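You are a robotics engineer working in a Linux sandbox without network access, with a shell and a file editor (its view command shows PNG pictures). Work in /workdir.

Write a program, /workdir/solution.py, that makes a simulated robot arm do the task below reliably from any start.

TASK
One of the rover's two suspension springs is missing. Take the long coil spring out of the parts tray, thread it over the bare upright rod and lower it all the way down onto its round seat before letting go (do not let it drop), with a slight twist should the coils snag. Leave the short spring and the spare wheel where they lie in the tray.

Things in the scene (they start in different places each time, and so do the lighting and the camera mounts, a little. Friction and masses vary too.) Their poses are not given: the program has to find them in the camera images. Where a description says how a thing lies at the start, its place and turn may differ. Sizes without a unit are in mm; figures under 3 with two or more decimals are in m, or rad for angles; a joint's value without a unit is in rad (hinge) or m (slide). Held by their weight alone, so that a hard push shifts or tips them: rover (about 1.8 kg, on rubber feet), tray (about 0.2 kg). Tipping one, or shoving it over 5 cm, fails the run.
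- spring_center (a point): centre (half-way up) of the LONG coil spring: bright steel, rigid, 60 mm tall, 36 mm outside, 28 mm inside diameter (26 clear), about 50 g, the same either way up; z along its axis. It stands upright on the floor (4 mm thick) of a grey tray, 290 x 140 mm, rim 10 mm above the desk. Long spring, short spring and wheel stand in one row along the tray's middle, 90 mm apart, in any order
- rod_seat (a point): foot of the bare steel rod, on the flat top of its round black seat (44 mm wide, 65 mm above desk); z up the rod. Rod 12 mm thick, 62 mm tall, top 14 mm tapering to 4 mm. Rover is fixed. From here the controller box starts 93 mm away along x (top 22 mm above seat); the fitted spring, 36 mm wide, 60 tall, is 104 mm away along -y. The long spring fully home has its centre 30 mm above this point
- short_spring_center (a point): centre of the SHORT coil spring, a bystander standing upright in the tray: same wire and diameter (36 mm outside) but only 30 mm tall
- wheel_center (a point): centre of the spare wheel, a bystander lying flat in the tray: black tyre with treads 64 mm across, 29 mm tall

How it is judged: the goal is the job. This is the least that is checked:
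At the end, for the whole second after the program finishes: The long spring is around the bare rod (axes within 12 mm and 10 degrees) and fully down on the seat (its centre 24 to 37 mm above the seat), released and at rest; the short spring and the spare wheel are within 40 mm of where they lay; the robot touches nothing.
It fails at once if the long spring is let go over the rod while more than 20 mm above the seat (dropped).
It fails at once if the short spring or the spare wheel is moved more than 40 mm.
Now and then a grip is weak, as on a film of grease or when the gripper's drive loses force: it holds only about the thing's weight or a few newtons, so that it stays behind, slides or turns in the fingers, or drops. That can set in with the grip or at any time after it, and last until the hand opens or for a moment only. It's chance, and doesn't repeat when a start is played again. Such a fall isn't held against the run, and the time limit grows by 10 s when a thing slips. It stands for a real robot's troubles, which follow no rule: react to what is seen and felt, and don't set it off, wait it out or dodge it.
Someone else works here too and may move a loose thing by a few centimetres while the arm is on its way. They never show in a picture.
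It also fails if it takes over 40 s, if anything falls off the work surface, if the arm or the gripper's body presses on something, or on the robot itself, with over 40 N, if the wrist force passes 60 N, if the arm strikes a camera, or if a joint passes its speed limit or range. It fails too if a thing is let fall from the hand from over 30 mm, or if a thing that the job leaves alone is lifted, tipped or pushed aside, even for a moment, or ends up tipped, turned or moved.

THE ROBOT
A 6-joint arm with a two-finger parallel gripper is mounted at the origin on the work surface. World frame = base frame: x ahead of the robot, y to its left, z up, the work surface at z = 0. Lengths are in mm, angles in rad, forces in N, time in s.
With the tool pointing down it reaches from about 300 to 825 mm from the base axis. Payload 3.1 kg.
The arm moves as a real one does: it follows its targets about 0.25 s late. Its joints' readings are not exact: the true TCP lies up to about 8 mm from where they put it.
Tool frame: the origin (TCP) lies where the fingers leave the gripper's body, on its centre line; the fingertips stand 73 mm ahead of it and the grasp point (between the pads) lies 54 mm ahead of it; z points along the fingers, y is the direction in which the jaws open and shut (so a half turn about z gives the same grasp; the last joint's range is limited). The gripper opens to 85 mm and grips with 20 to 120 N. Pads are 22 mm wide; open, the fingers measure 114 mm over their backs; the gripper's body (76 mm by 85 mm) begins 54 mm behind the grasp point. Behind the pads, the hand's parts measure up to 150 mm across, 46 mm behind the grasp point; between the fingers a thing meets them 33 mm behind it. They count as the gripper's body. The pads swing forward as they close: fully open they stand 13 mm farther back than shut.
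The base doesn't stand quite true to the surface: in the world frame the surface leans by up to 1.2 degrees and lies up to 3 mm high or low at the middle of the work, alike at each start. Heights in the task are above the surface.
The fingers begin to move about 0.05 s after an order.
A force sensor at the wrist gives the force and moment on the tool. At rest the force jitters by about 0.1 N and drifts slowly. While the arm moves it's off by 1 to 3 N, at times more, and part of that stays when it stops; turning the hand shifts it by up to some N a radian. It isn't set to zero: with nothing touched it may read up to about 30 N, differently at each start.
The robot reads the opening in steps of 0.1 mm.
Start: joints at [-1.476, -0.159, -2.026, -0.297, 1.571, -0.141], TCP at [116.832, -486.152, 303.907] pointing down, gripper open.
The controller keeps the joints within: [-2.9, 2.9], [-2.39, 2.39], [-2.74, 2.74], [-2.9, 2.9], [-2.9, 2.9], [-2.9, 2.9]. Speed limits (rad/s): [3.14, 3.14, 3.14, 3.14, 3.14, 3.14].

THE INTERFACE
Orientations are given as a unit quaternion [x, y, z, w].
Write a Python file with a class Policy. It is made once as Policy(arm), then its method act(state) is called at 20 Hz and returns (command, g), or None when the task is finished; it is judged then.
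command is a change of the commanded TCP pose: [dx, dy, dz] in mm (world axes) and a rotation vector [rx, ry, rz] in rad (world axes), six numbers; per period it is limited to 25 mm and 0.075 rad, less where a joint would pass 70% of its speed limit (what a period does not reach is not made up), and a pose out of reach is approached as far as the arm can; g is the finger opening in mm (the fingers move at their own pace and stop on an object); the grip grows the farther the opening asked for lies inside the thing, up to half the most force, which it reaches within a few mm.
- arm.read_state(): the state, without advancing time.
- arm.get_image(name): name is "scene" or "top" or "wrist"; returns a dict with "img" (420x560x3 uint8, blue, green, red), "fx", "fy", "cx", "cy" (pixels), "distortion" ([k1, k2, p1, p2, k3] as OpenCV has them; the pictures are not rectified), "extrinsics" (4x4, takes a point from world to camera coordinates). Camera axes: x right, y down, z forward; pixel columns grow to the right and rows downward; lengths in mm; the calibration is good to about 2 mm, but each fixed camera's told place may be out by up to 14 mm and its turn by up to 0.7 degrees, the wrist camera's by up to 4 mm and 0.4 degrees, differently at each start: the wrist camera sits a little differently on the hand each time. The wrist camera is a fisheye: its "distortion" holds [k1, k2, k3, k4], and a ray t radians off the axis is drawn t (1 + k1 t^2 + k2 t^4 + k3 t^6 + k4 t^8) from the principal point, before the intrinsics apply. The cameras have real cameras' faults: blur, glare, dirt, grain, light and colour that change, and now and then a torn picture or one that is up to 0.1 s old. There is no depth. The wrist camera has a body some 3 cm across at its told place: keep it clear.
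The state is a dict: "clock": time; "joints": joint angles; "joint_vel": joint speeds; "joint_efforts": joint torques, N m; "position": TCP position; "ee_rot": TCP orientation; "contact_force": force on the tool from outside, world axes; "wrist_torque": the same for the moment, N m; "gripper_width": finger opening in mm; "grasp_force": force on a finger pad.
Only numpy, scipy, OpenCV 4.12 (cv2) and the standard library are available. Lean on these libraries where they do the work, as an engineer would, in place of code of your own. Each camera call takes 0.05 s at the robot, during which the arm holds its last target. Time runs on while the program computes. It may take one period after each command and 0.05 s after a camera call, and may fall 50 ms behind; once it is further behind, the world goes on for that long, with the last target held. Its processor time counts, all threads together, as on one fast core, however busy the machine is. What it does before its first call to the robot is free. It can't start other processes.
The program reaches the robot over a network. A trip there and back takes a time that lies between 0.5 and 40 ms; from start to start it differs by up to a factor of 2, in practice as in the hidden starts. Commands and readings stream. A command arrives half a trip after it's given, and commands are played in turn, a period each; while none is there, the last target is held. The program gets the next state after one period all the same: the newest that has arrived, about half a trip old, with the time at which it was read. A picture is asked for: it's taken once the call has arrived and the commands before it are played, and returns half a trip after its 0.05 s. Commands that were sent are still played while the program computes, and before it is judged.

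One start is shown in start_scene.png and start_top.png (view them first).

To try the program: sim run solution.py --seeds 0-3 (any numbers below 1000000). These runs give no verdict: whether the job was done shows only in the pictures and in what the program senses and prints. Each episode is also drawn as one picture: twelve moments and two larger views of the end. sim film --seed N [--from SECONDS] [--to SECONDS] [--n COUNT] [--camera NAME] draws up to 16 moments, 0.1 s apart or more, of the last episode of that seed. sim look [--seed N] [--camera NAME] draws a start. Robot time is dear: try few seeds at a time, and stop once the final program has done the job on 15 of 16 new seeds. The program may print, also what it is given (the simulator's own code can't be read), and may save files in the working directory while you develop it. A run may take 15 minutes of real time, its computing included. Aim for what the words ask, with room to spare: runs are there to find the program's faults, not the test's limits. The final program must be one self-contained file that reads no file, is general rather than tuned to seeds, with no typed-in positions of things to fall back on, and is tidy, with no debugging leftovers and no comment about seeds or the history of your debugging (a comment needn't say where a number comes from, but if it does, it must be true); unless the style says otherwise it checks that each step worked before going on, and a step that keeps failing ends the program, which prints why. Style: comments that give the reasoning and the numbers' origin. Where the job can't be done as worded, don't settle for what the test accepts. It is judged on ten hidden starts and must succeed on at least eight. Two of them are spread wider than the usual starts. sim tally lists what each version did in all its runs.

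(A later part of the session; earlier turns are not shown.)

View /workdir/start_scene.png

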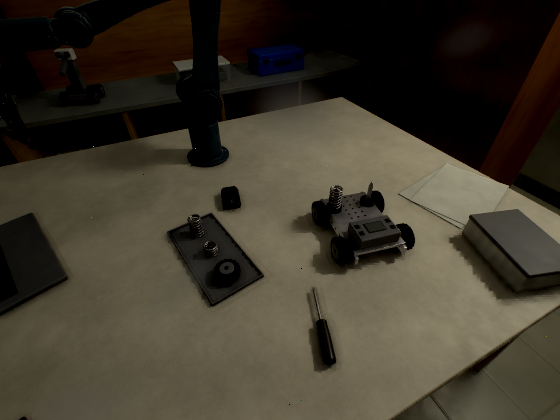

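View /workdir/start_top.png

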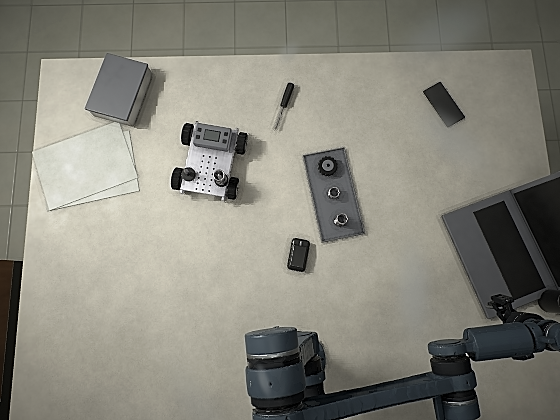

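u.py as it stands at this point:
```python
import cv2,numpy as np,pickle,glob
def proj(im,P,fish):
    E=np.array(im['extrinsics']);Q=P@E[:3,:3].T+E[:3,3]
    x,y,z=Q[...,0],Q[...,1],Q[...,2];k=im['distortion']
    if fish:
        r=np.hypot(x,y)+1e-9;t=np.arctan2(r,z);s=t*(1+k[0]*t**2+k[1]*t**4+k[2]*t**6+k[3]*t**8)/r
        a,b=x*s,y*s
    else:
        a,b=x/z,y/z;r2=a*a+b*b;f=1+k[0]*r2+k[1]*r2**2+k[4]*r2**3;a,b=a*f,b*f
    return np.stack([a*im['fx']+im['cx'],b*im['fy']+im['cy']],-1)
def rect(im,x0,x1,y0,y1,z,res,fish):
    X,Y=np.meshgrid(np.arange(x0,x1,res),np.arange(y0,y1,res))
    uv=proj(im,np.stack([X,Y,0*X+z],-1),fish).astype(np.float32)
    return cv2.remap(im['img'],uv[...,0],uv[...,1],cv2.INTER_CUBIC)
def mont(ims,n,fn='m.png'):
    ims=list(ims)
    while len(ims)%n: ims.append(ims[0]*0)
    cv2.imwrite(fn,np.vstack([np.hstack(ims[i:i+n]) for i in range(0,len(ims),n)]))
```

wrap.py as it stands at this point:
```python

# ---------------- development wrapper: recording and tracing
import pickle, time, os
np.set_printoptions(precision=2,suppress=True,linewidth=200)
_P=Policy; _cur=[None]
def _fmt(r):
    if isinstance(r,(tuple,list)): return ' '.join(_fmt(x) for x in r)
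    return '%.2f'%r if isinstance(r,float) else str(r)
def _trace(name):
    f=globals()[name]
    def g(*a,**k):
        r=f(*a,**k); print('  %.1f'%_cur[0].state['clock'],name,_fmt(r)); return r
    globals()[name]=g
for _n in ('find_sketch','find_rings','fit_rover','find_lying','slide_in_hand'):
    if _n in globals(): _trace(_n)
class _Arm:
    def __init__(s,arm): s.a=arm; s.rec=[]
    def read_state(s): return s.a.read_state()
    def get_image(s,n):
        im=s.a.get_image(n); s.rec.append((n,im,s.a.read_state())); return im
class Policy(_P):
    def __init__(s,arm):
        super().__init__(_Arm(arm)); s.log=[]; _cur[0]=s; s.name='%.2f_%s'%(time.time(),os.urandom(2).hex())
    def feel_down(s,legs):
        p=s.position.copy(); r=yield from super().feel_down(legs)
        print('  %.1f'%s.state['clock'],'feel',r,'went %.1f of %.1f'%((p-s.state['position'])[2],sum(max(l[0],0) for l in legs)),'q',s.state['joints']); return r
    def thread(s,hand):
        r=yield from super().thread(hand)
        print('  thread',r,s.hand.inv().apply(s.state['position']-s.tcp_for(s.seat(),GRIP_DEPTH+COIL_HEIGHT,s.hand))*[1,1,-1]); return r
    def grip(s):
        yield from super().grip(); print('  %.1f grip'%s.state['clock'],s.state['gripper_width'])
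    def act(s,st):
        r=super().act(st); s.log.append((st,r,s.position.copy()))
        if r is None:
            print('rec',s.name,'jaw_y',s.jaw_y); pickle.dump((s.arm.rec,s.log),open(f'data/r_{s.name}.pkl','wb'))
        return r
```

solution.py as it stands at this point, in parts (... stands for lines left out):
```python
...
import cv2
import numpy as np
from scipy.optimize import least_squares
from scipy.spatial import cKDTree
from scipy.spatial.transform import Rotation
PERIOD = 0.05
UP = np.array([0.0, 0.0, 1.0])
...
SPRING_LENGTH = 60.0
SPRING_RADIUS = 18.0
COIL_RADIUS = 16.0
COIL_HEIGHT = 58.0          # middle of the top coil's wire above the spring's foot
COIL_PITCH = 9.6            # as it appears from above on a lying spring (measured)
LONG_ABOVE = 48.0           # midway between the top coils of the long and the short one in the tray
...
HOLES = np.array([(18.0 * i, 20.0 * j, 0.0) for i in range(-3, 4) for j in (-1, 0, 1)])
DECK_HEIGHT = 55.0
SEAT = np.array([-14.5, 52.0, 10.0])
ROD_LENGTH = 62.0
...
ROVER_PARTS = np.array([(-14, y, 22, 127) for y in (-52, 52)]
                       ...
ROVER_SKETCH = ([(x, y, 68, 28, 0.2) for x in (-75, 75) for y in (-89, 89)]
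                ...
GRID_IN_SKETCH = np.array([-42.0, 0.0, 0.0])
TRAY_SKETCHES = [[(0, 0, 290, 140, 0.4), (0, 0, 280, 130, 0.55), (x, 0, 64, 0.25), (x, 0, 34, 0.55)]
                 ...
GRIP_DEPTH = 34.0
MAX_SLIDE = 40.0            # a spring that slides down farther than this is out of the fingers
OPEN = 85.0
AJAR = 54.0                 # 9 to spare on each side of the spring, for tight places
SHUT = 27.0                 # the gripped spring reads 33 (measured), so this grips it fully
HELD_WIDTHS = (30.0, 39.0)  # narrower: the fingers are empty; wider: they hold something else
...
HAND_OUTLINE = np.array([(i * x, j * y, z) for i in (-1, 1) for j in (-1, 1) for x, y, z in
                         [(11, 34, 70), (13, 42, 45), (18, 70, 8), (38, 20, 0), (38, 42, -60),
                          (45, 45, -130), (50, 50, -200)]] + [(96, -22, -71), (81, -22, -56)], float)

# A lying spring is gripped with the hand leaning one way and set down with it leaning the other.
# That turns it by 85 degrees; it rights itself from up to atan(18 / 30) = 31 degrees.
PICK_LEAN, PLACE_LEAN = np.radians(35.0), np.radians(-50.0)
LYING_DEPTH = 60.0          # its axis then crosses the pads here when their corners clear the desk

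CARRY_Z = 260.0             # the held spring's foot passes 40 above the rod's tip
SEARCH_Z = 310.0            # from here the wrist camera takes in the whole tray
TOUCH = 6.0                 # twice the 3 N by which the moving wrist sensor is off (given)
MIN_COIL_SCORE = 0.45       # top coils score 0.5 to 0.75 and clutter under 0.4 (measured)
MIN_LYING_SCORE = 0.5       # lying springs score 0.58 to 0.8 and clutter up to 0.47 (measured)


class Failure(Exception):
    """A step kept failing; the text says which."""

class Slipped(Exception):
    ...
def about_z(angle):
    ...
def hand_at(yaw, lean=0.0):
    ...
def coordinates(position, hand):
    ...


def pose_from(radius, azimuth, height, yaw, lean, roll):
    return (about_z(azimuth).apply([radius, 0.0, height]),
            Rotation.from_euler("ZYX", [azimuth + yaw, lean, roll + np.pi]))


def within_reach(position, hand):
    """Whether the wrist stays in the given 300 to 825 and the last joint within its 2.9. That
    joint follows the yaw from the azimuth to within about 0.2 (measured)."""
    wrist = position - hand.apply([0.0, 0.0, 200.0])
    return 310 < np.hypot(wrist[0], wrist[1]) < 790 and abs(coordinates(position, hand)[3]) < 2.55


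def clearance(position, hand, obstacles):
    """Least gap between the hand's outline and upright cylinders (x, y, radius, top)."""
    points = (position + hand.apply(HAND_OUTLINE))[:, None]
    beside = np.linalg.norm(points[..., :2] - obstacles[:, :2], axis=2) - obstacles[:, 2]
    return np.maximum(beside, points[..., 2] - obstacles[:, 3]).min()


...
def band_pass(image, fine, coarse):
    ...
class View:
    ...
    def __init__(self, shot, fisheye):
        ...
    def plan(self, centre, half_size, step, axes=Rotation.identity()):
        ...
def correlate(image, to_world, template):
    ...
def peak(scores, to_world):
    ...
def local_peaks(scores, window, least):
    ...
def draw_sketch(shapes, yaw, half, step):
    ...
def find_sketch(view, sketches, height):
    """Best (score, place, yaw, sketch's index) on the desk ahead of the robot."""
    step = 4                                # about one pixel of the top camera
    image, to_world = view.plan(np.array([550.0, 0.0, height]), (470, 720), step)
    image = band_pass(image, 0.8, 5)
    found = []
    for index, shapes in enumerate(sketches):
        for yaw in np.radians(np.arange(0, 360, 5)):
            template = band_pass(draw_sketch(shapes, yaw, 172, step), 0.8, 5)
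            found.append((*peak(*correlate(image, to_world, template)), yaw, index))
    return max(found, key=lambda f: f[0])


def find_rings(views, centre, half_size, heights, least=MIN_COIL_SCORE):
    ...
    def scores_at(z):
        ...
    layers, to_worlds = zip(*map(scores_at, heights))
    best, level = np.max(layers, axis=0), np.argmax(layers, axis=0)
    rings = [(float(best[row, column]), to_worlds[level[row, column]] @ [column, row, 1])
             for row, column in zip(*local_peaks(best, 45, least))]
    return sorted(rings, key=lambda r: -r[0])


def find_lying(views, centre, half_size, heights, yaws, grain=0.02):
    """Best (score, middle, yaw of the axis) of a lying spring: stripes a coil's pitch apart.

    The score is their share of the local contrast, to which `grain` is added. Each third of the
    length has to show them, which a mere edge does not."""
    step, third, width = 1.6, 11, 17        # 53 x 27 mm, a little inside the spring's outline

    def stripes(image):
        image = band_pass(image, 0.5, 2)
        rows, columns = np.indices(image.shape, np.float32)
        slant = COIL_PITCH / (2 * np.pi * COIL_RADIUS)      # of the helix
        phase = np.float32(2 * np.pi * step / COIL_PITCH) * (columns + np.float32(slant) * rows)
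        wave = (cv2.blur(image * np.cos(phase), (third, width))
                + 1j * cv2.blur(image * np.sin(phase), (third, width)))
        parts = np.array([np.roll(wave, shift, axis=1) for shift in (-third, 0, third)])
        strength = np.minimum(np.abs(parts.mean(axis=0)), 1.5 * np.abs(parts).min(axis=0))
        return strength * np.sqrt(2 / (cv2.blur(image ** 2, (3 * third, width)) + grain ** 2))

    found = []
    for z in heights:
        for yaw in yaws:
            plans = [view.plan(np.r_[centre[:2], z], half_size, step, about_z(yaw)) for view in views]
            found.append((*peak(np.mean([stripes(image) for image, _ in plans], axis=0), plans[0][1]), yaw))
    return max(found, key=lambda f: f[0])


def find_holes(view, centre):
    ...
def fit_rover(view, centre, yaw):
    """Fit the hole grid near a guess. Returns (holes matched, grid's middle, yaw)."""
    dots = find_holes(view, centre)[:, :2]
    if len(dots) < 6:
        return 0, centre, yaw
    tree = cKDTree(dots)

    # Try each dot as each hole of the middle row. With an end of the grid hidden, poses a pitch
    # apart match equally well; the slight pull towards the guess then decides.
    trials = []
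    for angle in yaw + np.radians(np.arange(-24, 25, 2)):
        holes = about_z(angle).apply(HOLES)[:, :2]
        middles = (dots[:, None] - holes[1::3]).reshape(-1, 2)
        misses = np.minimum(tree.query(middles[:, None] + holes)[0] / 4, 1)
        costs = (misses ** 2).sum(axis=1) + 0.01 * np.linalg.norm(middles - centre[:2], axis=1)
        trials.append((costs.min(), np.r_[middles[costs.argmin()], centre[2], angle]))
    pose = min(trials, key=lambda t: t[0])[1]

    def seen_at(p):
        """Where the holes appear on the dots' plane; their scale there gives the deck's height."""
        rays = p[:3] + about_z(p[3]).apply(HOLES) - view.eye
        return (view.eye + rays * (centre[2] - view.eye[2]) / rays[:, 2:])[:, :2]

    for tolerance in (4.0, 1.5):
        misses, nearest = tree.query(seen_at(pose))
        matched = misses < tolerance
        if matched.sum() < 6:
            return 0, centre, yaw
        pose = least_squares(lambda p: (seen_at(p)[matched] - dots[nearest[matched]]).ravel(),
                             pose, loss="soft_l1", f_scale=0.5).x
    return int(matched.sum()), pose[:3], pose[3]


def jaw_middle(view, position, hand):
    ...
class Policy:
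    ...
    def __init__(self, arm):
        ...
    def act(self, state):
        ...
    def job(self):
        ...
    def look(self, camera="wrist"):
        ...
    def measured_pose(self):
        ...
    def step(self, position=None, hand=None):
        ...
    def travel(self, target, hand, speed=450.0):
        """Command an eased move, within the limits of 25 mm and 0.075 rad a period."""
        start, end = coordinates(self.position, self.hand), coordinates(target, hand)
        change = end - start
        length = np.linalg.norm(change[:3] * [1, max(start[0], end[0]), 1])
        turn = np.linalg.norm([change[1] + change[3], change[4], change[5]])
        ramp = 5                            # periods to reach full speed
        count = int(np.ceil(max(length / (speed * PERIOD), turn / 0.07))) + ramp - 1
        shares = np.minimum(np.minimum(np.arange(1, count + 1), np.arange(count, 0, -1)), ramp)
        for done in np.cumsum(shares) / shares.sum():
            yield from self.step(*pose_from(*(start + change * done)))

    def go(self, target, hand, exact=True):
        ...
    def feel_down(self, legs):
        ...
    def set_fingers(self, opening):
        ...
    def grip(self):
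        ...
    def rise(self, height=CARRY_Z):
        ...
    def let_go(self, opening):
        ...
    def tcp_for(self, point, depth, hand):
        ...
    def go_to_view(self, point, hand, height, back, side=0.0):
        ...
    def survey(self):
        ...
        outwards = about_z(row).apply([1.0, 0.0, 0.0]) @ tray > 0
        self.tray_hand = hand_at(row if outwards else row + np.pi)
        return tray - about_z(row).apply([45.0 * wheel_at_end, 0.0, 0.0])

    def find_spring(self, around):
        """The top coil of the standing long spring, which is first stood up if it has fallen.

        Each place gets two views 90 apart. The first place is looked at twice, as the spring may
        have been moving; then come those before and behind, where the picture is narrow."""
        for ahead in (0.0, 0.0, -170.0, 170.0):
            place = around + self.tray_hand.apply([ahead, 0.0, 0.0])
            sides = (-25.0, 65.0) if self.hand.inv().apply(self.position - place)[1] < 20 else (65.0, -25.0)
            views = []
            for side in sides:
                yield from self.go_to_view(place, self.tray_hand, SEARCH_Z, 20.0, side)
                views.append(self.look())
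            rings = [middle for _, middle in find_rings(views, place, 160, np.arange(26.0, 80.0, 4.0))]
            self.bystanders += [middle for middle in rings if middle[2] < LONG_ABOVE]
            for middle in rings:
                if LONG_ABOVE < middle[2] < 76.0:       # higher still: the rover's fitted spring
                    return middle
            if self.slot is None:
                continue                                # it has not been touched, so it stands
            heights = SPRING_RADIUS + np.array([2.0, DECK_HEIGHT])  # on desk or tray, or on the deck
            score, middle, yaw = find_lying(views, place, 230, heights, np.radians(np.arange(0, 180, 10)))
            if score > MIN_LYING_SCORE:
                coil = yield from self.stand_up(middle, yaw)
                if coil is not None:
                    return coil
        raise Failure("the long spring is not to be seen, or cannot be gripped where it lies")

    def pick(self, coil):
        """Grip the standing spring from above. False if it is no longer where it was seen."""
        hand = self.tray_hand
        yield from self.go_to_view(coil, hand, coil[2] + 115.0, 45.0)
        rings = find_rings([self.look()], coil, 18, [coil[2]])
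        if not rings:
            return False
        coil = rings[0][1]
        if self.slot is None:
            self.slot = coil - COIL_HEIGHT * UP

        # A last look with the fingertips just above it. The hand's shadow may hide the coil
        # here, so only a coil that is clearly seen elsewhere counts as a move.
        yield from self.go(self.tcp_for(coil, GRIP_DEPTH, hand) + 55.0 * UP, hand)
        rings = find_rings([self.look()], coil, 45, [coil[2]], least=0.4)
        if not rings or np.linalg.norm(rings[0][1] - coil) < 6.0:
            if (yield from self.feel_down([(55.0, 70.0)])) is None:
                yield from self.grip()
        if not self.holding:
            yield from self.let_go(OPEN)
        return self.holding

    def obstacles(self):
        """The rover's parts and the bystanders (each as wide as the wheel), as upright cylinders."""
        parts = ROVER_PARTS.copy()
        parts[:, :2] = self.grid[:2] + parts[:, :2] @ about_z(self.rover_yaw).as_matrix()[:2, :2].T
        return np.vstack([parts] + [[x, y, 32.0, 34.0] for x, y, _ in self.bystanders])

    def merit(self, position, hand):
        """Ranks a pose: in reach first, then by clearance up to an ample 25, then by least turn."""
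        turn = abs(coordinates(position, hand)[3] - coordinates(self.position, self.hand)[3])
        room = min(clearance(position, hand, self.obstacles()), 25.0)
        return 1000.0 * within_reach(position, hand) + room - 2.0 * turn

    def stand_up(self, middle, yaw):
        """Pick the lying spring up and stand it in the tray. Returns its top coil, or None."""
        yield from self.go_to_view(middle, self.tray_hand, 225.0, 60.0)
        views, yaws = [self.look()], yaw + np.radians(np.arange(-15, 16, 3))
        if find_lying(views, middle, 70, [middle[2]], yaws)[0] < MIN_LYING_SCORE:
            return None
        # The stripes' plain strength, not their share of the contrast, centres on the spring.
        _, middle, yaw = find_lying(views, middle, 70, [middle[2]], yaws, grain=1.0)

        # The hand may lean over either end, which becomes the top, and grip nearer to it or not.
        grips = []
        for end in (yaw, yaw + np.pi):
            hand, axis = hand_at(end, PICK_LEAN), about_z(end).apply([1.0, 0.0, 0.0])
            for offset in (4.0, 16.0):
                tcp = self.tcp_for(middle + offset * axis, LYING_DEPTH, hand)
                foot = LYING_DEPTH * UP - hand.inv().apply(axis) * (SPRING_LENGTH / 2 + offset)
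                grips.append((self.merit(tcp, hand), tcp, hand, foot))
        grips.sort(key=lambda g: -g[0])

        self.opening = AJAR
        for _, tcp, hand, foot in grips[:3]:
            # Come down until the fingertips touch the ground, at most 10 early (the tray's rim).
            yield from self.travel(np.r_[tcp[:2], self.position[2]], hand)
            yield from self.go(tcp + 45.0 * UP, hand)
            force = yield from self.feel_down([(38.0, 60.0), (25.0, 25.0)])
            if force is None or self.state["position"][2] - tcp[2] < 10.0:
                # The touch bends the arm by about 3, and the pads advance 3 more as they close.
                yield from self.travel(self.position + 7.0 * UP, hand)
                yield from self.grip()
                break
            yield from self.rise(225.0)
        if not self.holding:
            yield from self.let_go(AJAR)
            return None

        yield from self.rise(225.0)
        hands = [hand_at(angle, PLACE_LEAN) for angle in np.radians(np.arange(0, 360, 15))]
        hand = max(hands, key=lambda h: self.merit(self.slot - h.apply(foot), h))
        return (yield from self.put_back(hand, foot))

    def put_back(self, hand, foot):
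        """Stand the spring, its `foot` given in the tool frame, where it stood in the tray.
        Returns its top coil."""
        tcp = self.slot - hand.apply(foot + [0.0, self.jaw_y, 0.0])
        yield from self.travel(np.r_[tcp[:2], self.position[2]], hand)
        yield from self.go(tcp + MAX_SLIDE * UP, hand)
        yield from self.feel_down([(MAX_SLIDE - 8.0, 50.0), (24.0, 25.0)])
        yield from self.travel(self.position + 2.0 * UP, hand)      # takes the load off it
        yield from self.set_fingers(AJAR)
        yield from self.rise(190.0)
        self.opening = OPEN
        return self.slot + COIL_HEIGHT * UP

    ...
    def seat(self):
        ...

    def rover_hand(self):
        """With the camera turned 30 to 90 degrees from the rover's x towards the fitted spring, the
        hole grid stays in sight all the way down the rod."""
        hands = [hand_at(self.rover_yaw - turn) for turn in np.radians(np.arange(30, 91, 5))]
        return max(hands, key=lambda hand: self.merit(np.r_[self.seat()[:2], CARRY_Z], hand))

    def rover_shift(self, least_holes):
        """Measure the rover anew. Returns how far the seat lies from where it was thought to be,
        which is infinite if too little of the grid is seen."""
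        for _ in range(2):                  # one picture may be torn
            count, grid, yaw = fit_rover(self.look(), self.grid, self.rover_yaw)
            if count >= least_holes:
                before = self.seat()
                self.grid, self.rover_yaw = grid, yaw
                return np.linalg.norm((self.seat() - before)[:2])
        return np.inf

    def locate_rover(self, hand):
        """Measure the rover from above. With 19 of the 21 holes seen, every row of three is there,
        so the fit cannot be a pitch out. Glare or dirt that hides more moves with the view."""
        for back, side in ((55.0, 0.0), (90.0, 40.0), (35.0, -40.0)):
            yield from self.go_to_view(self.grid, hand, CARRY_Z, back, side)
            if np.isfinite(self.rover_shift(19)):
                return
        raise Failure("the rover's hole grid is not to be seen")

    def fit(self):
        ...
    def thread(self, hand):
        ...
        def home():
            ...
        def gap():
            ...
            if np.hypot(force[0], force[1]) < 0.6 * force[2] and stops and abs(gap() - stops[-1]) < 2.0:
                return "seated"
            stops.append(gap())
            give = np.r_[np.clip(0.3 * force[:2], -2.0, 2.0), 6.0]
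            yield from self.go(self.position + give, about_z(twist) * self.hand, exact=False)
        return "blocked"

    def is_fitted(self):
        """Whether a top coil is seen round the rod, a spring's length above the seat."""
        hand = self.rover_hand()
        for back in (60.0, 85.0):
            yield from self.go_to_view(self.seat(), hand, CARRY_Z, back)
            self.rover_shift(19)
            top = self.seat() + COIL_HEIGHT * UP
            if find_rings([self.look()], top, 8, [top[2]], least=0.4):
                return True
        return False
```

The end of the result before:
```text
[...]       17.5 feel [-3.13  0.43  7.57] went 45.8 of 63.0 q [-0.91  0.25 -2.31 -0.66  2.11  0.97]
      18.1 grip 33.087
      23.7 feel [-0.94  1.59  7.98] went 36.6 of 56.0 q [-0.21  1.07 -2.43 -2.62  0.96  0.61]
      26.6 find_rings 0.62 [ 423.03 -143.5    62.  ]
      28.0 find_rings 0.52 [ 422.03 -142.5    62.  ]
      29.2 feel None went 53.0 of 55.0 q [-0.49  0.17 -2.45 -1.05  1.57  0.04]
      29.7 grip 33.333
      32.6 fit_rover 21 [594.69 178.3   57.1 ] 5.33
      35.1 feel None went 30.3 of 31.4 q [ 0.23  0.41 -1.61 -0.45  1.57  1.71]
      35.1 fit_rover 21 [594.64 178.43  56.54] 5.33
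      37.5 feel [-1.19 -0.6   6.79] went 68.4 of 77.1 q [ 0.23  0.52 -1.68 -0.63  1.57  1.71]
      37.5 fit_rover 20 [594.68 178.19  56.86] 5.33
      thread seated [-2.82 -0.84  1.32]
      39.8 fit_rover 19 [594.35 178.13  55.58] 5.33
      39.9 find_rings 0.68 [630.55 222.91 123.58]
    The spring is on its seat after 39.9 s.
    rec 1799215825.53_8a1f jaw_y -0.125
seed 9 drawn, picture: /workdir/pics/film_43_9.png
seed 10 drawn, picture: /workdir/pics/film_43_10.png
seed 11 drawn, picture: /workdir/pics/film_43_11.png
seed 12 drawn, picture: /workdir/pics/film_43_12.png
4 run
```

```bash
cd /workdir; cat > t4.py <<'E'
import pickle,glob,numpy as np
from scipy.optimize import least_squares
from scipy.spatial.transform import Rotation as R
np.set_printoptions(precision=2,suppress=True,linewidth=200)
r,l=pickle.load(open('data/r_1799215825.55_bb53.pkl','rb'))
f0=l[0][0]['contact_force'];F=[np.linalg.norm(s['contact_force']-f0) for s,_,_ in l];k=int(np.argmax(F))
for st,c,p in l[k-14:k+10]: print('%.2f'%st['clock'],st['position'],p,st['contact_force']-f0,'%.1f'%st['gripper_width'])
S=[s for f in glob.glob('data/r_17992158*') for s,_,_ in pickle.load(open(f,'rb'))[1][::10]]
Q=np.array([s['joints'] for s in S]);P=np.array([s['position'] for s in S]);Z=np.array([R.from_quat(s['ee_rot']).apply([0,0,1]) for s in S])
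def fk(x,Q):
    d1,a2,a3,d4,d5,d6=x;a=Q[:,1];b=a-Q[:,2];c=b+Q[:,3]
    return a,b,c
for s3 in(1,-1):
  for s4 in(1,-1):
    a=Q[:,1];b=a+s3*Q[:,2];c=b+s4*Q[:,3];u=np.c_[np.cos(Q[:,0]),np.sin(Q[:,0]),0*a];n=np.c_[-u[:,1],u[:,0],0*a];z=np.array([0,0,1.])+0*u
    dr=lambda t:np.sin(t)[:,None]*u+np.cos(t)[:,None]*z
    A=np.stack([z,dr(a),dr(b),n,dr(c),dr(c+np.pi/2),Z,u],-1).reshape(-1,8);x,res,*_=np.linalg.lstsq(A,P.ravel(),rcond=None);print(s3,s4,x,np.sqrt(res/len(A)))
E
python3 t4.py; sim film --seed 11 --from 20 --to 25.6 --n 12
```

```text
19.15 [ 406.71 -119.3    74.42] [ 406.92 -120.09   66.15] [-0.4   0.01 -0.31] 54.0
19.20 [ 406.73 -119.31   72.91] [ 406.92 -120.09   64.9 ] [-0.47 -0.46 -0.44] 54.0
19.25 [ 406.74 -119.31   71.48] [ 406.92 -120.09   63.65] [ 0.17 -0.54  0.2 ] 54.0
19.30 [ 406.74 -119.32   70.11] [ 406.92 -120.09   62.4 ] [-0.33 -0.18  0.35] 54.0
19.35 [ 406.74 -119.31   68.77] [ 406.92 -120.09   61.15] [-0.29  0.12  0.09] 54.0
19.40 [ 406.73 -119.31   67.46] [ 406.92 -120.09   59.9 ] [ 0.15 -0.37  0.62] 54.0
19.45 [ 406.74 -119.32   66.17] [ 406.92 -120.09   58.65] [ 0.37 -0.35  0.81] 54.0
19.50 [ 406.73 -119.31   64.89] [ 406.92 -120.09   57.4 ] [ 0.15 -0.45  0.43] 54.0
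19.55 [ 406.73 -119.31   63.62] [ 406.92 -120.09   56.15] [ 0.09 -0.37  0.26] 54.0
19.60 [ 406.73 -119.31   62.35] [ 406.92 -120.09   54.9 ] [-0.24 -0.16  0.14] 54.0
19.65 [ 406.72 -119.31   61.09] [ 406.92 -120.09   53.65] [-0.17 -0.21  0.59] 54.0
19.70 [ 406.72 -119.3    59.83] [ 406.92 -120.09   52.4 ] [0.09 0.08 1.49] 54.0
19.75 [ 406.88 -119.39   59.32] [ 406.92 -120.09   59.32] [-7.57  2.48 19.55] 54.0
19.80 [ 406.98 -119.37   59.04] [ 406.92 -120.09   60.1 ] [-15.51   5.28  39.98] 54.0
19.85 [ 407.07 -119.31   58.89] [ 406.92 -120.09   61.65] [-20.57   7.3   54.23] 54.0
19.90 [ 407.13 -119.19   58.91] [ 406.92 -120.09   63.99] [-20.4    6.48  53.01] 54.0
19.95 [ 407.13 -119.16   58.91] [ 406.92 -120.09   65.54] [-20.15   6.35  52.83] 54.0
20.00 [ 407.11 -119.15   59.  ] [ 406.92 -120.09   66.32] [-18.83   5.39  45.95] 54.0
20.05 [ 407.08 -119.15   59.21] [ 406.92 -120.09   66.32] [-13.01   3.5   30.99] 54.0
20.10 [ 406.99 -119.13   59.48] [ 406.92 -120.09   66.32] [-3.78  0.26 14.04] 54.0
20.15 [ 407.49 -118.29   60.1 ] [ 406.92 -120.09   66.32] [1.79 0.43 9.53] 50.6
20.20 [ 407.42 -118.15   61.  ] [ 406.92 -120.09   66.32] [ 3.05 -0.63 12.85] 43.4
20.25 [ 407.18 -118.1    61.73] [ 406.92 -120.09   66.32] [ 2.49 -1.2  13.74] 35.9
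20.30 [ 407.04 -117.99   62.15] [ 406.92 -120.09   66.32] [ 5.55 -2.21  6.79] 33.2
1 1 [149.77  71.17 -43.84  71.4  -72.13 107.48 127.29 513.64] [50.02]
1 -1 [  90.76  263.36  112.82   71.98 -117.55   33.51  110.31  483.72] [57.4]
-1 1 [234.23 338.05 356.35  70.29 207.65   0.   159.91  -0.  ] [0.]
-1 -1 [272.03 314.86 334.48  70.09  22.38  13.48 165.64 225.02] [22.8]
picture: /workdir/pics/part_2_11.png
```

```bash
cd /workdir; python3 - <<'E'
s=open('solution.py').read()
def rep(a,b):
    global s
    assert s.count(a)==1,a
    s=s.replace(a,b)
def between(a,b,new):
    global s
    i=s.index(a);j=s.index(b,i);s=s[:i]+new+s[j:]
between("def within_reach","def clearance",'''def fourth_joint(position, hand):
    """(Height of joint 4, its distance from the shoulder) with the TCP at a pose. The link sizes
    are fitted to the robot's joint and pose readings."""
    pointing = hand.apply(UP)
    wrist = position - 160.0 * pointing
    turn = np.arctan2(wrist[1], wrist[0]) - np.arcsin(min(70.0 / np.hypot(wrist[0], wrist[1]), 1.0))
    outwards, sideways = about_z(turn).as_matrix().T[:2]
    link = np.cross(pointing, sideways)
    joint = wrist - 208.0 * link / np.linalg.norm(link)
    return joint[2], np.hypot(joint @ outwards, joint[2] - 234.0)


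''')
rep('''    """Fit the hole grid near a guess. Returns (holes matched, grid's middle, yaw)."""''','''    """Fit the hole grid near a guess. Returns (holes matched, grid's middle, yaw), or None."""''')
rep('''    if len(dots) < 6:
        return 0, centre, yaw''','''    if len(dots) < MIN_HOLES:
        return None''')
rep('''        if matched.sum() < 6:
            return 0, centre, yaw''','''        if matched.sum() < MIN_HOLES:
            return None''')
rep("return int(matched.sum()), pose[:3], pose[3]","return HOLES[matched], pose[:3], pose[3]")
rep("MIN_COIL_SCORE = 0.45 ","MIN_HOLES = 10              # too many for stray dots to fall into the grid's pattern\nMIN_COIL_SCORE = 0.45 ")
rep("turn / 0.07)","turn / 0.065)")
between("    def merit(","    def stand_up",'''    def merit(self, position, hand):
        """Ranks a pose: in reach first, then by room up to an ample 25, then by least turn."""
        height, stretch = fourth_joint(position, hand)
        yaw = coordinates(position, hand)[3]
        # The elbow's range allows a stretch of 140 to 694. The last joint's ends at 2.9 (given),
        # and it follows the yaw from the azimuth to within a few tenths.
        in_reach = 170 < stretch < 670 and abs(yaw) < 2.5
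        # Joint 4 swings low when the hand points outwards; at 180 its housing clears the rover.
        room = min(clearance(position, hand, self.obstacles()), (height - 180.0) / 2, 25.0)
        return 1000.0 * in_reach + room - 2.0 * abs(yaw - coordinates(self.position, self.hand)[3])

''')
between("            # Come down until the fingertips","            yield from self.rise(225.0)\n        if not",'''            # Leaning, the arm is stiff (16 N a mm, measured): at this pace a touch stays near 40 N.
            # A touch up to 10 early is the ground or the tray's rim, an earlier one a neighbour.
            yield from self.travel(np.r_[tcp[:2], self.position[2]], hand)
            yield from self.go(tcp + 35.0 * UP, hand)
            force = yield from self.feel_down([(35.0, 17.0)])
            if force is None or self.state["position"][2] - tcp[2] < 10.0:
                if force is not None:       # the pads advance by 3 as they close
                    yield from self.go(self.position + 5.0 * UP, hand, exact=False)
                yield from self.grip()
                break
''')
rep("LYING_DEPTH = 60.0          # its axis then crosses the pads here when their corners clear the desk","LYING_DEPTH = 58.0          # its axis crosses the pads here when their corners just clear the desk")
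rep("[(MAX_SLIDE - 8.0, 50.0), (24.0, 25.0)]","[(MAX_SLIDE - 14.0, 50.0), (36.0, 18.0)]")
rep("[(55.0, 70.0)]","[(55.0, 60.0)]")
between("        Each place gets two views","            sides =",'''        Each place gets two views 90 apart. After the likely places the first is looked at again,
        as the spring may have been moving, then before and behind it, where the picture is narrow."""
        places = [around + self.tray_hand.apply([ahead, 0.0, 0.0]) for ahead in (0.0, 0.0, -170.0, 170.0)]
        if self.slot is not None and np.linalg.norm((self.slot - around)[:2]) > 120.0:
            places.insert(1, self.slot)
        for place in places:
''')
between("    def rover_shift","    def is_fitted",'''    def rover_shift(self, whole=False):
        """Measure the rover anew. Returns how far the seat lies from where it was thought to be,
        or None if too little of the grid is seen. A fit that spans the `whole` grid cannot be a
        pitch out, however poor the guess."""
        for _ in range(2):                  # one picture may be torn
            fit = fit_rover(self.look(), self.grid, self.rover_yaw)
            if fit and (not whole or np.allclose(np.ptp(fit[0], axis=0), np.ptp(HOLES, axis=0))):
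                before = self.seat()
                _, self.grid, self.rover_yaw = fit
                return np.linalg.norm((self.seat() - before)[:2])
        return None

    def locate_rover(self, hand):
        """Measure the rover from above; glare or dirt that hides holes moves with the view."""
        for back, side in ((55.0, 0.0), (90.0, 40.0), (35.0, -40.0)):
            yield from self.go_to_view(self.grid, hand, CARRY_Z, back, side)
            if self.rover_shift(whole=True) is not None:
                return
        raise Failure("the rover's hole grid is not to be seen")

    def fit(self):
        """Carry the spring to the rod, lower it to the seat and let go. False, with the spring
        still in the hand, if it will not go on."""
        yield from self.rise()
        hand = self.rover_hand()
        for _ in range(3):
            yield from self.locate_rover(hand)
            outcome = yield from self.thread(hand)
            if outcome == "seated":
                yield from self.let_go(AJAR)
                return True
            print(f"Not seated at {self.state['clock']:.1f} s: {outcome}.")
            yield from self.rise()
            if outcome == "blocked":
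                break
        return False

    def thread(self, hand):
        """Lower the spring over the rod. Returns "seated", "rover moved" or "blocked"."""
        def home():
            return self.tcp_for(self.seat(), GRIP_DEPTH + COIL_HEIGHT, self.hand)

        def gap():
            return self.state["position"][2] - home()[2]

        # Stop just over the tip for a last look. The spring has 7 to spare round the rod (given).
        yield from self.go(np.r_[home()[:2], CARRY_Z], hand)
        yield from self.feel_down([(gap() - ROD_LENGTH - 8.0, 60.0)])
        if (self.rover_shift() or 0.0) > 2.5:
            return "rover moved"

        last_stop = np.inf
        for twist in (0.3, -0.6, 0.3, None):
            # Slowly for the last 8, and up to 7 past home, whose height is good to about 3 (measured).
            force = yield from self.feel_down([(self.position[2] - home()[2] - 8.0, 45.0), (15.0, 14.0)])
            if (self.rover_shift() or 0.0) > 5.0:
                return "rover moved"
            if gap() < 6.0:                 # also if nothing was felt: a weak grip gives way there
                return "seated"
            if force is None:
                break
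            # A snag pushes sideways and yields to a twist. A stop that pushes straight up and is
            # the same after the twist is the seat, met early by a spring that slid in the fingers,
            # unless it is so early that it must be the rod's tip.
            if gap() < MAX_SLIDE and np.hypot(*force[:2]) < 0.6 * force[2] and abs(gap() - last_stop) < 2.0:
                return "seated"
            last_stop = gap()
            if twist is not None:
                give = np.r_[np.clip(0.5 * force[:2], -2.5, 2.5), 6.0]
                yield from self.go(self.position + give, about_z(twist) * self.hand, exact=False)
        return "blocked"

''')
rep("self.rover_shift(19)","self.rover_shift(whole=True)")
open('solution.py','w').write(s)
w=open('wrap.py').read()
w=w.replace("    return '%.2f'%r if","    if isinstance(r,np.ndarray) and r.ndim==2: return 'n=%d'%len(r)\n    return '%.2f'%r if")
open('wrap.py','w').write(w)
E
(cat solution.py wrap.py; echo "DELAYS=[.55,.8,1.1,1.4,1.6]"; cat inj_drop.py) > dev.py; sim run dev.py --seeds 10,11,13,14
```

```text
seed 10: ran (32.31 s, 2.55 s of it while the program computed)
  peaks (forces smoothed over 0.04 s; joint_speed as a share of its limit): {'wrist_N': 3.75, 'joint_speed': 0.46}
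  printed:
      0.1 find_sketch 0.77 [ 498. -280.   50.] 5.24 0
      0.1 find_sketch 0.62 [474. 136.  12.] 2.88 1
      4.2 find_rings 0.68 [555.47 124.35  30.  ] 0.63 [468.47 144.35  62.  ] 0.52 [383.47 163.35  34.  ]
      5.9 find_rings 0.53 [468.47 142.35  62.  ]
      6.9 find_rings 0.52 [469.47 143.35  62.  ]
      8.3 feel None went 54.1 of 55.0 q [ 0.15  0.27 -2.32 -1.02  1.57  0.41]
      8.8 grip 33.21
    inject at 10.225 1.4000000000000004
    The spring slipped out at 10.6 s.
      14.3 find_rings 
      14.3 find_lying 0.65 [ 444.61 -107.55   20.  ] 0.00
      16.0 find_lying 0.45 [ 446.77 -100.73   20.  ] 0.16
      18.7 find_rings 0.67 [382.47 163.35  34.  ] 0.66 [555.47 124.35  30.  ]
      18.7 find_lying 0.49 [ 441.95 -108.38   20.  ] 2.62
      21.8 find_rings 
      21.8 find_lying 0.67 [ 444.61 -107.55   20.  ] 0.00
      23.5 find_lying 0.45 [ 448.35 -100.48   20.  ] 0.16
      26.1 find_rings 
      26.1 find_lying 0.60 [ 449.49 -103.2    20.  ] 0.17
      27.9 find_lying 0.39 [445.09 -99.47  20.  ] 0.28
      30.7 find_rings 
      30.7 find_lying 0.40 [ 548.4  -158.24   20.  ] 0.52
    Stopped at 30.7 s: the long spring is not to be seen, or cannot be gripped where it lies.
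    rec 1799216028.01_e34f jaw_y -3.0
seed 11: stopped at 40.00 s: out of time (40.0 s, 0.94 s of it while the program computed)
  peaks (forces smoothed over 0.04 s; joint_speed as a share of its limit): {'wrist_N': 9.47, 'joint_speed': 0.57}
  printed:
      0.1 find_sketch 0.71 [ 414. -144.   50.] 4.89 0
      0.1 find_sketch 0.60 [466. 180.  12.] 2.97 1
      4.2 find_rings 0.71 [476.32 185.19  30.  ] 0.68 [565.32 170.19  62.  ] 0.62 [389.32 200.19  30.  ]
      5.8 find_rings 0.66 [565.32 171.19  62.  ]
      6.9 find_rings 0.49 [565.32 171.19  62.  ]
      8.2 feel None went 54.1 of 55.0 q [ 0.18  0.48 -1.99 -0.89  1.57  0.35]
      8.8 grip 33.087
    inject at 10.3667 1.5999999999999996
    The spring slipped out at 10.8 s.
      14.8 find_rings 
      14.8 find_lying 0.67 [506.95  45.99  20.  ] 0.87
      16.4 find_lying 0.74 [511.06  43.51  20.  ] 1.03
      16.4 find_lying 0.26 [511.06  43.51  20.  ] 1.03
      21.4 feel None went 34.9 of 35.0 q [ 0.14  0.47 -1.89 -0.37  1.11 -0.79]
      21.7 grip 32.964
      26.9 feel [-1.63 -0.19  6.55] went 40.8 of 62.0 q [-0.02  0.69 -1.42  0.17  2.13 -2.59]
      31.2 find_rings 0.66 [559.32 174.19  62.  ]
      32.3 find_rings 0.51 [559.32 175.19  62.  ]
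      33.6 feel None went 54.1 of 55.0 q [ 0.18  0.47 -2.   -0.9   1.57  0.36]
      34.2 grip 33.702000000000005
      37.2 fit_rover n=21 [418.97 -89.22  51.33] 4.88
      39.2 feel None went 35.3 of 36.2 q [-0.29 -0.13 -2.25 -0.54  1.57  1.63]
      39.3 fit_rover n=21 [419.26 -89.38  52.15] 4.88
seed 13: stopped at 40.00 s: out of time (40.0 s, 0.92 s of it while the program computed)
  peaks (forces smoothed over 0.04 s; joint_speed as a share of its limit): {'wrist_N': 12.07, 'joint_speed': 0.61}; upsets: ['rover was moved 32 mm at 34.3 s']
  printed:
      0.1 find_sketch 0.73 [466. 176.  50.] 5.59 0
      0.1 find_sketch 0.63 [ 586. -320.   12.] 6.11 1
      3.6 find_rings 0.71 [ 571.68 -320.19   34.  ] 0.68 [ 659.68 -338.19   38.  ] 0.61 [ 483.68 -303.19   66.  ]
      5.0 find_rings 0.63 [ 482.68 -303.19   66.  ]
      6.1 find_rings 0.47 [ 482.68 -303.19   66.  ]
      7.4 feel None went 53.8 of 55.0 q [-0.68  0.42 -2.06 -0.91  1.57 -0.51]
      8.0 grip 33.087
    inject at 8.7833 0.8000000000000007
    The spring slipped out at 9.2 s.
      12.3 find_rings 0.67 [ 571.82 -321.33   34.  ]
      12.3 find_lying 0.83 [ 489.02 -363.33   20.  ] 1.57
      14.1 find_lying 0.85 [ 490.37 -368.21   20.  ] 1.52
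      14.1 find_lying 0.34 [ 490.54 -365.02   20.  ] 1.52
      19.0 feel [-2.79  0.65  7.33] went 31.8 of 35.0 q [-0.91  0.69 -1.46 -0.1   1.96  0.61]
      20.4 grip 33.087
      25.4 feel [-0.67  1.41  6.4 ] went 37.6 of 62.0 q [-0.45  0.61 -1.56 -0.01  0.88  2.38]
      29.5 find_rings 0.63 [ 481.68 -310.19   66.  ]
      30.6 find_rings 0.47 [ 481.68 -310.19   66.  ]
      31.9 feel None went 53.8 of 55.0 q [-0.69  0.43 -2.05 -0.91  1.57 -0.52]
      32.5 grip 33.702000000000005
      35.6 fit_rover n=21 [393.93 169.98  53.09] 5.57
      37.5 feel None went 33.9 of 35.0 q [ 0.33 -0.13 -2.24 -0.54  1.57  1.55]
      37.6 fit_rover n=21 [394.07 170.35  53.11] 5.57
      39.7 feel [-1.63 -0.45  8.36] went 66.3 of 76.9 q [ 0.33  0.04 -2.33 -0.8   1.57  1.55]
      39.8 fit_rover n=20 [394.54 170.51  53.5 ] 5.57
      thread seated [ 0.12 -1.79  3.23]
seed 14: stopped at 40.00 s: out of time (40.0 s, 1.89 s of it while the program computed)
  peaks (forces smoothed over 0.04 s; joint_speed as a share of its limit): {'wrist_N': 17.92, 'joint_speed': 0.59}
  printed:
      0.1 find_sketch 0.68 [610. 292.  50.] 1.05 0
      0.1 find_sketch 0.69 [ 474. -160.   12.] 3.49 1
      4.0 find_rings 0.66 [ 557.29 -130.61   62.  ] 0.60 [ 474.29 -163.61   34.  ] 0.56 [ 390.29 -196.61   30.  ]
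      5.6 find_rings 0.65 [ 557.29 -132.61   62.  ]
      6.7 find_rings 0.57 [ 556.29 -133.61   62.  ]
      8.0 feel None went 53.8 of 55.0 q [-0.35  0.44 -2.05 -0.92  1.57 -0.71]
      8.6 grip 32.964
    inject at 10.191699999999999 1.5999999999999996
    The spring slipped out at 10.6 s.
      13.5 find_rings 
      13.5 find_lying 0.50 [628.46 320.94  73.  ] 1.05
      15.3 find_lying 0.66 [654.33 381.75  73.  ] 1.05
      15.3 find_lying 0.07 [634.36 309.47  73.  ] 0.99
      18.1 feel [-4.38 -1.79  8.42] went 6.5 of 35.0 q [ 0.45  0.99 -0.67  0.45  1.27 -0.46]
      20.7 feel [-3.21 -1.45  7.52] went 6.2 of 35.0 q [ 0.46  1.05 -0.57  0.49  1.27 -0.46]
      27.4 feel None went 34.4 of 35.0 q [ 0.21  0.77 -1.9  -1.56  1.99  2.45]
      27.8 grip 27.060000000000002
      33.2 find_rings 0.57 [ 472.29 -164.61   30.  ]
      33.2 find_lying 0.39 [ 413.98 -250.49   20.  ] 1.75
      36.5 find_rings 
      36.5 find_lying 0.51 [384.52 161.42  20.  ] 0.87
      38.6 find_lying 0.78 [387.93 162.49  20.  ] 0.77
      38.6 find_lying 0.28 [387.93 162.49  20.  ] 0.77
seed 10 drawn, picture: /workdir/pics/film_47_10.png
seed 11 drawn, picture: /workdir/pics/film_47_11.png
seed 13 drawn, picture: /workdir/pics/film_47_13.png
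seed 14 drawn, picture: /workdir/pics/film_47_14.png
4 run
```

```bash
cd /workdir; python3 -c "
from u import *
d=pickle.load(open('data/r_1799216028.01_e34f.pkl','rb'))[0]
print(len(d))
mont([(255*(d[k][1]['img']/255.)**.7).astype(np.uint8) for k in(8,9,10)],3)
"
```

View /workdir/m.png

View /workdir/pics/film_47_14.png

```text
21
```

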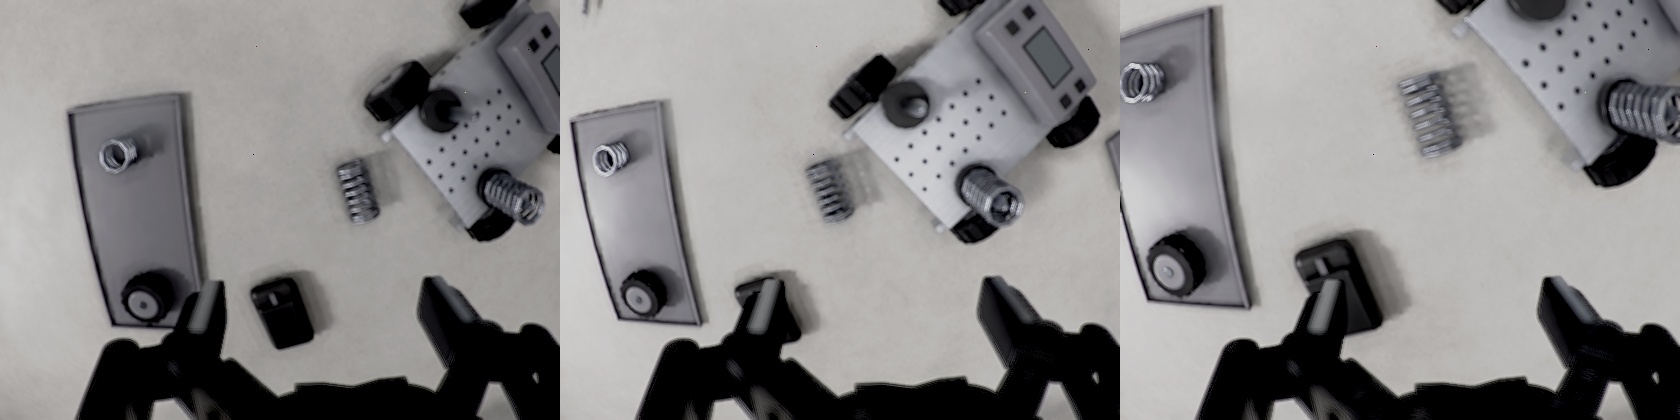

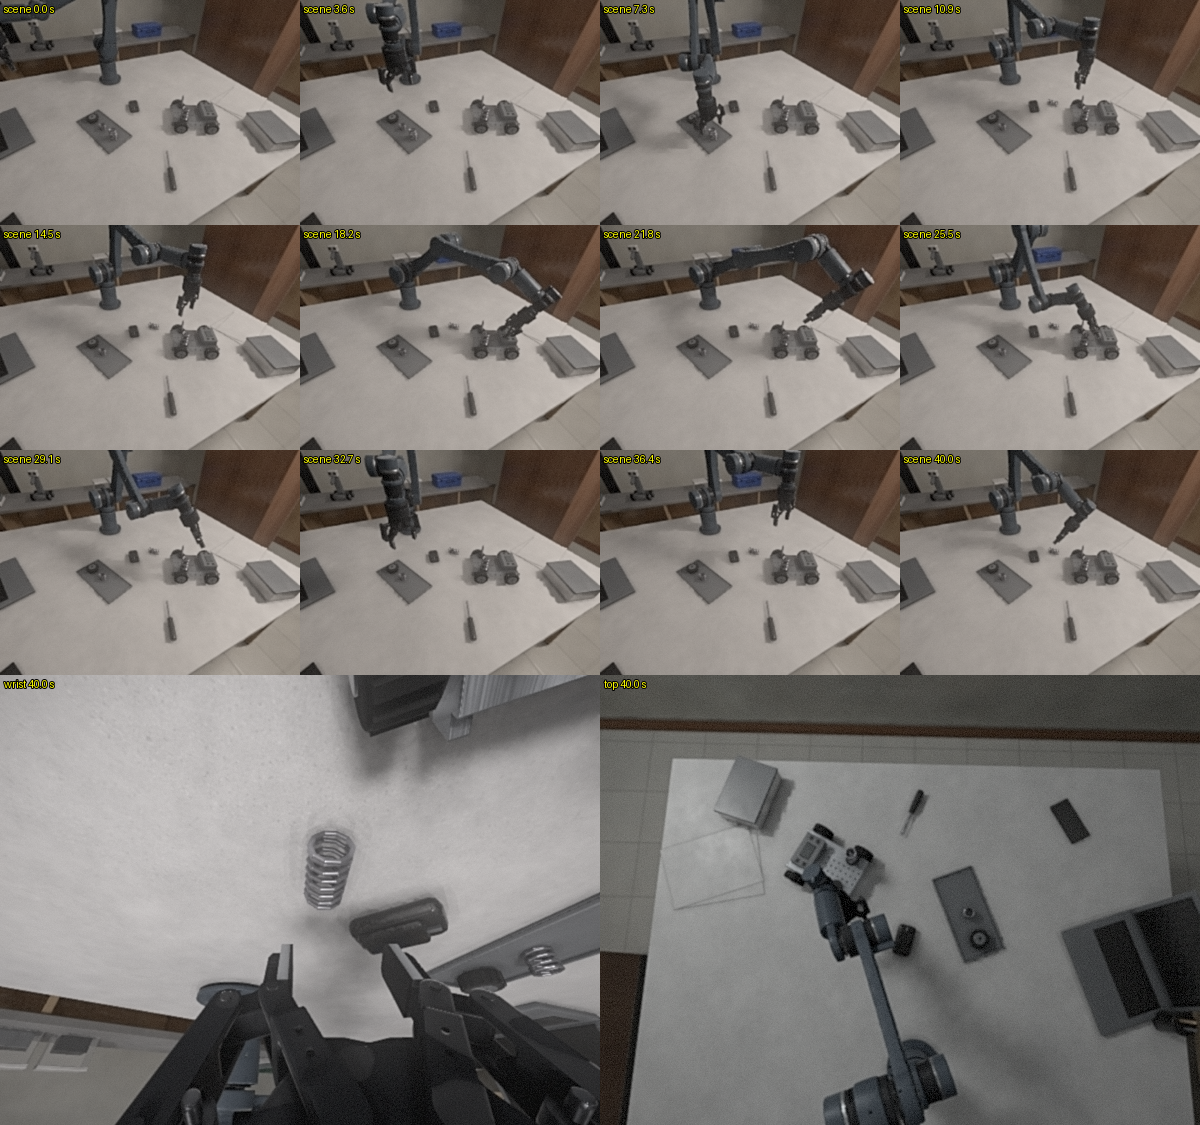

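```bash
cd /workdir; python3 - <<'E'
s=open('solution.py').read()
def rep(a,b):
    global s
    assert s.count(a)==1,a
    s=s.replace(a,b)
def between(a,b,new):
    global s
    i=s.index(a);j=s.index(b,i);s=s[:i]+new+s[j:]
between("def fourth_joint","# Vision",'''def fourth_joint(position, hand):
    """Where joint 4 lies for a pose of the TCP: (place, direction of its axis, distance from the
    shoulder). The link sizes are fitted to the robot's joint and pose readings."""
    pointing = hand.apply(UP)
    wrist = position - 160.0 * pointing
    turn = np.arctan2(wrist[1], wrist[0]) - np.arcsin(min(70.0 / np.hypot(wrist[0], wrist[1]), 1.0))
    outwards, sideways = about_z(turn).as_matrix().T[:2]
    link = np.cross(pointing, sideways)
    joint = wrist - 208.0 * link / np.linalg.norm(link)
    return joint, sideways, np.hypot(joint @ outwards, joint[2] - 234.0)


def clearance(points, obstacles):
    """Least gap between points and upright cylinders (x, y, radius, top)."""
    beside = np.linalg.norm(points[:, None, :2] - obstacles[:, :2], axis=2) - obstacles[:, 2]
    return np.maximum(beside, points[:, None, 2] - obstacles[:, 3]).min()


''')
between("    def merit(","    def stand_up",'''    def merit(self, position, hand):
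        """Ranks a pose: in reach first, then by room up to an ample 20, then by least turn."""
        joint, sideways, stretch = fourth_joint(position, hand)
        yaw = coordinates(position, hand)[3]
        # The elbow's range allows a stretch of 140 to 694. The last joint's ends at 2.9 (given),
        # and it follows the yaw from the azimuth to within a few tenths. Joint 4 swings low when
        # the hand points outwards; its housing, taken as 55 in radius, must pass over the clutter.
        in_reach = 170 < stretch < 670 and abs(yaw) < 2.5 and joint[2] > 130
        housing = joint - 55.0 * UP + np.outer([-100.0, -50.0, 0.0, 50.0], sideways)
        room = clearance(np.vstack([position + hand.apply(HAND_OUTLINE), housing]), self.obstacles())
        turn = abs(yaw - coordinates(self.position, self.hand)[3])
        return 1000.0 * in_reach + min(room, 20.0) - 3.0 * turn

''')
rep("yaws, grain=0.02)","yaws, grain=0.06)")
between("            heights = SPRING_RADIUS + np.array","        raise Failure(\"the long spring",'''            lying = self.lying_spring(views, place)
            coil = (yield from self.stand_up(*lying)) if lying else None
            if coil is not None:
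                return coil
''')
rep("self.tray_hand, SEARCH_Z, 20.0, side)","self.tray_hand, height, 20.0, side)")
rep("        for place in places:\n","        height = TRAY_VIEW_Z if self.slot is None else SEARCH_Z\n        for place in places:\n")
rep("SEARCH_Z = 310.0            # from here the wrist camera takes in the whole tray","TRAY_VIEW_Z = 310.0         # from here the wrist camera takes in the whole tray\nSEARCH_Z = 370.0            # and from here most of where a fallen spring can bounce to")
rep("    def pick(self, coil):",'''    def lying_spring(self, views, place):
        """(middle, yaw) of the spring lying on the desk, in the tray or on the deck, or None."""
        yaws = np.radians(np.arange(0, 180, 10))
        found = [find_lying(views, np.r_[place[:2], SPRING_RADIUS + 2.0], 250, yaws)]
        if np.linalg.norm((place - self.grid)[:2]) < 150.0:
            found.append(find_lying(views, self.grid + SPRING_RADIUS * UP, 80, yaws))
        score, middle, yaw = max(found, key=lambda f: f[0])
        if score < MIN_LYING_SCORE:
            return None
        # The stripes' plain strength, not their share of the contrast, centres on the spring.
        return find_lying(views, middle, 50, yaw + np.radians(np.arange(-12, 13, 3)), grain=1.0)[1:]

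    def pick(self, coil):''')
rep("def find_lying(views, centre, half_size, heights, yaws,","def find_lying(views, centre, half_size, yaws,")
between("    for z in heights:\n        for yaw in yaws:","    return max(found",'''    for yaw in yaws:
        plans = [view.plan(centre, half_size, step, about_z(yaw)) for view in views]
        found.append((*peak(np.mean([stripes(image) for image, _ in plans], axis=0), plans[0][1]), yaw))
''')
between("        yield from self.go_to_view(middle, self.tray_hand, 225.0","        # The hand may lean","")
rep("yield from self.travel(np.r_[tcp[:2], self.position[2]], hand)\n            yield from self.go(tcp + 35","yield from self.travel(np.r_[tcp[:2], 225.0], hand)\n            yield from self.go(tcp + 35")
rep("        self.opening = AJAR\n        for _, tcp, hand, foot in grips[:3]:","        self.opening = AJAR\n        for _, tcp, hand, foot in [grip for grip in grips[:3] if grip[0] > 0]:")
open('solution.py','w').write(s)
E
cat > t5.py <<'E'
from u import *
from solution import *
np.set_printoptions(precision=2,suppress=True,linewidth=200)
for f in sorted(glob.glob('data/r_*')):
    d=pickle.load(open(f,'rb'))[0];H=[r for r in d if r[0]=='wrist' and r[2]['position'][2]>302];o=[]
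    for k in range(0,len(H)-1,2):
        pair=H[k:k+2];vs=[View(r[1],1) for r in pair];c=np.mean([r[2]['position'] for r in pair],0)
        q=find_lying(vs,np.r_[c[:2],20],250,np.radians(np.arange(0,180,10)));o.append('%.2f %s'%(q[0],q[1][:2].round()))
    print(f[-9:],o)
E
python3 t5.py
```

```text
99.87.pkl ['0.33 [333. 227.]', '0.35 [333. 225.]', '0.33 [333. 226.]', '0.34 [333. 227.]']
99.92.pkl ['0.32 [ 441. -312.]']
_591d.pkl ['0.41 [377. 110.]', '0.58 [445. -17.]']
_00e0.pkl ['0.36 [403.  48.]', '0.79 [ 433. -187.]']
_bf95.pkl ['0.37 [ 706. -391.]', '0.77 [ 677. -293.]']
_6400.pkl ['0.36 [478. -63.]', '0.76 [517.  87.]']
_b3c4.pkl ['0.35 [ 643. -393.]']
_a6a6.pkl ['0.35 [ 593. -112.]', '0.74 [499. 105.]']
_29e4.pkl ['0.38 [ 706. -391.]', '0.79 [ 634. -263.]']
_8a1f.pkl ['0.38 [403.  48.]', '0.85 [ 405. -199.]']
_bb53.pkl ['0.42 [380. 109.]', '0.60 [372. -96.]']
_e34f.pkl ['0.41 [376. 108.]', '0.65 [ 446. -106.]', '0.68 [ 445. -100.]', '0.66 [ 446. -105.]', '0.59 [ 450. -104.]', '0.37 [ 546. -157.]']
```

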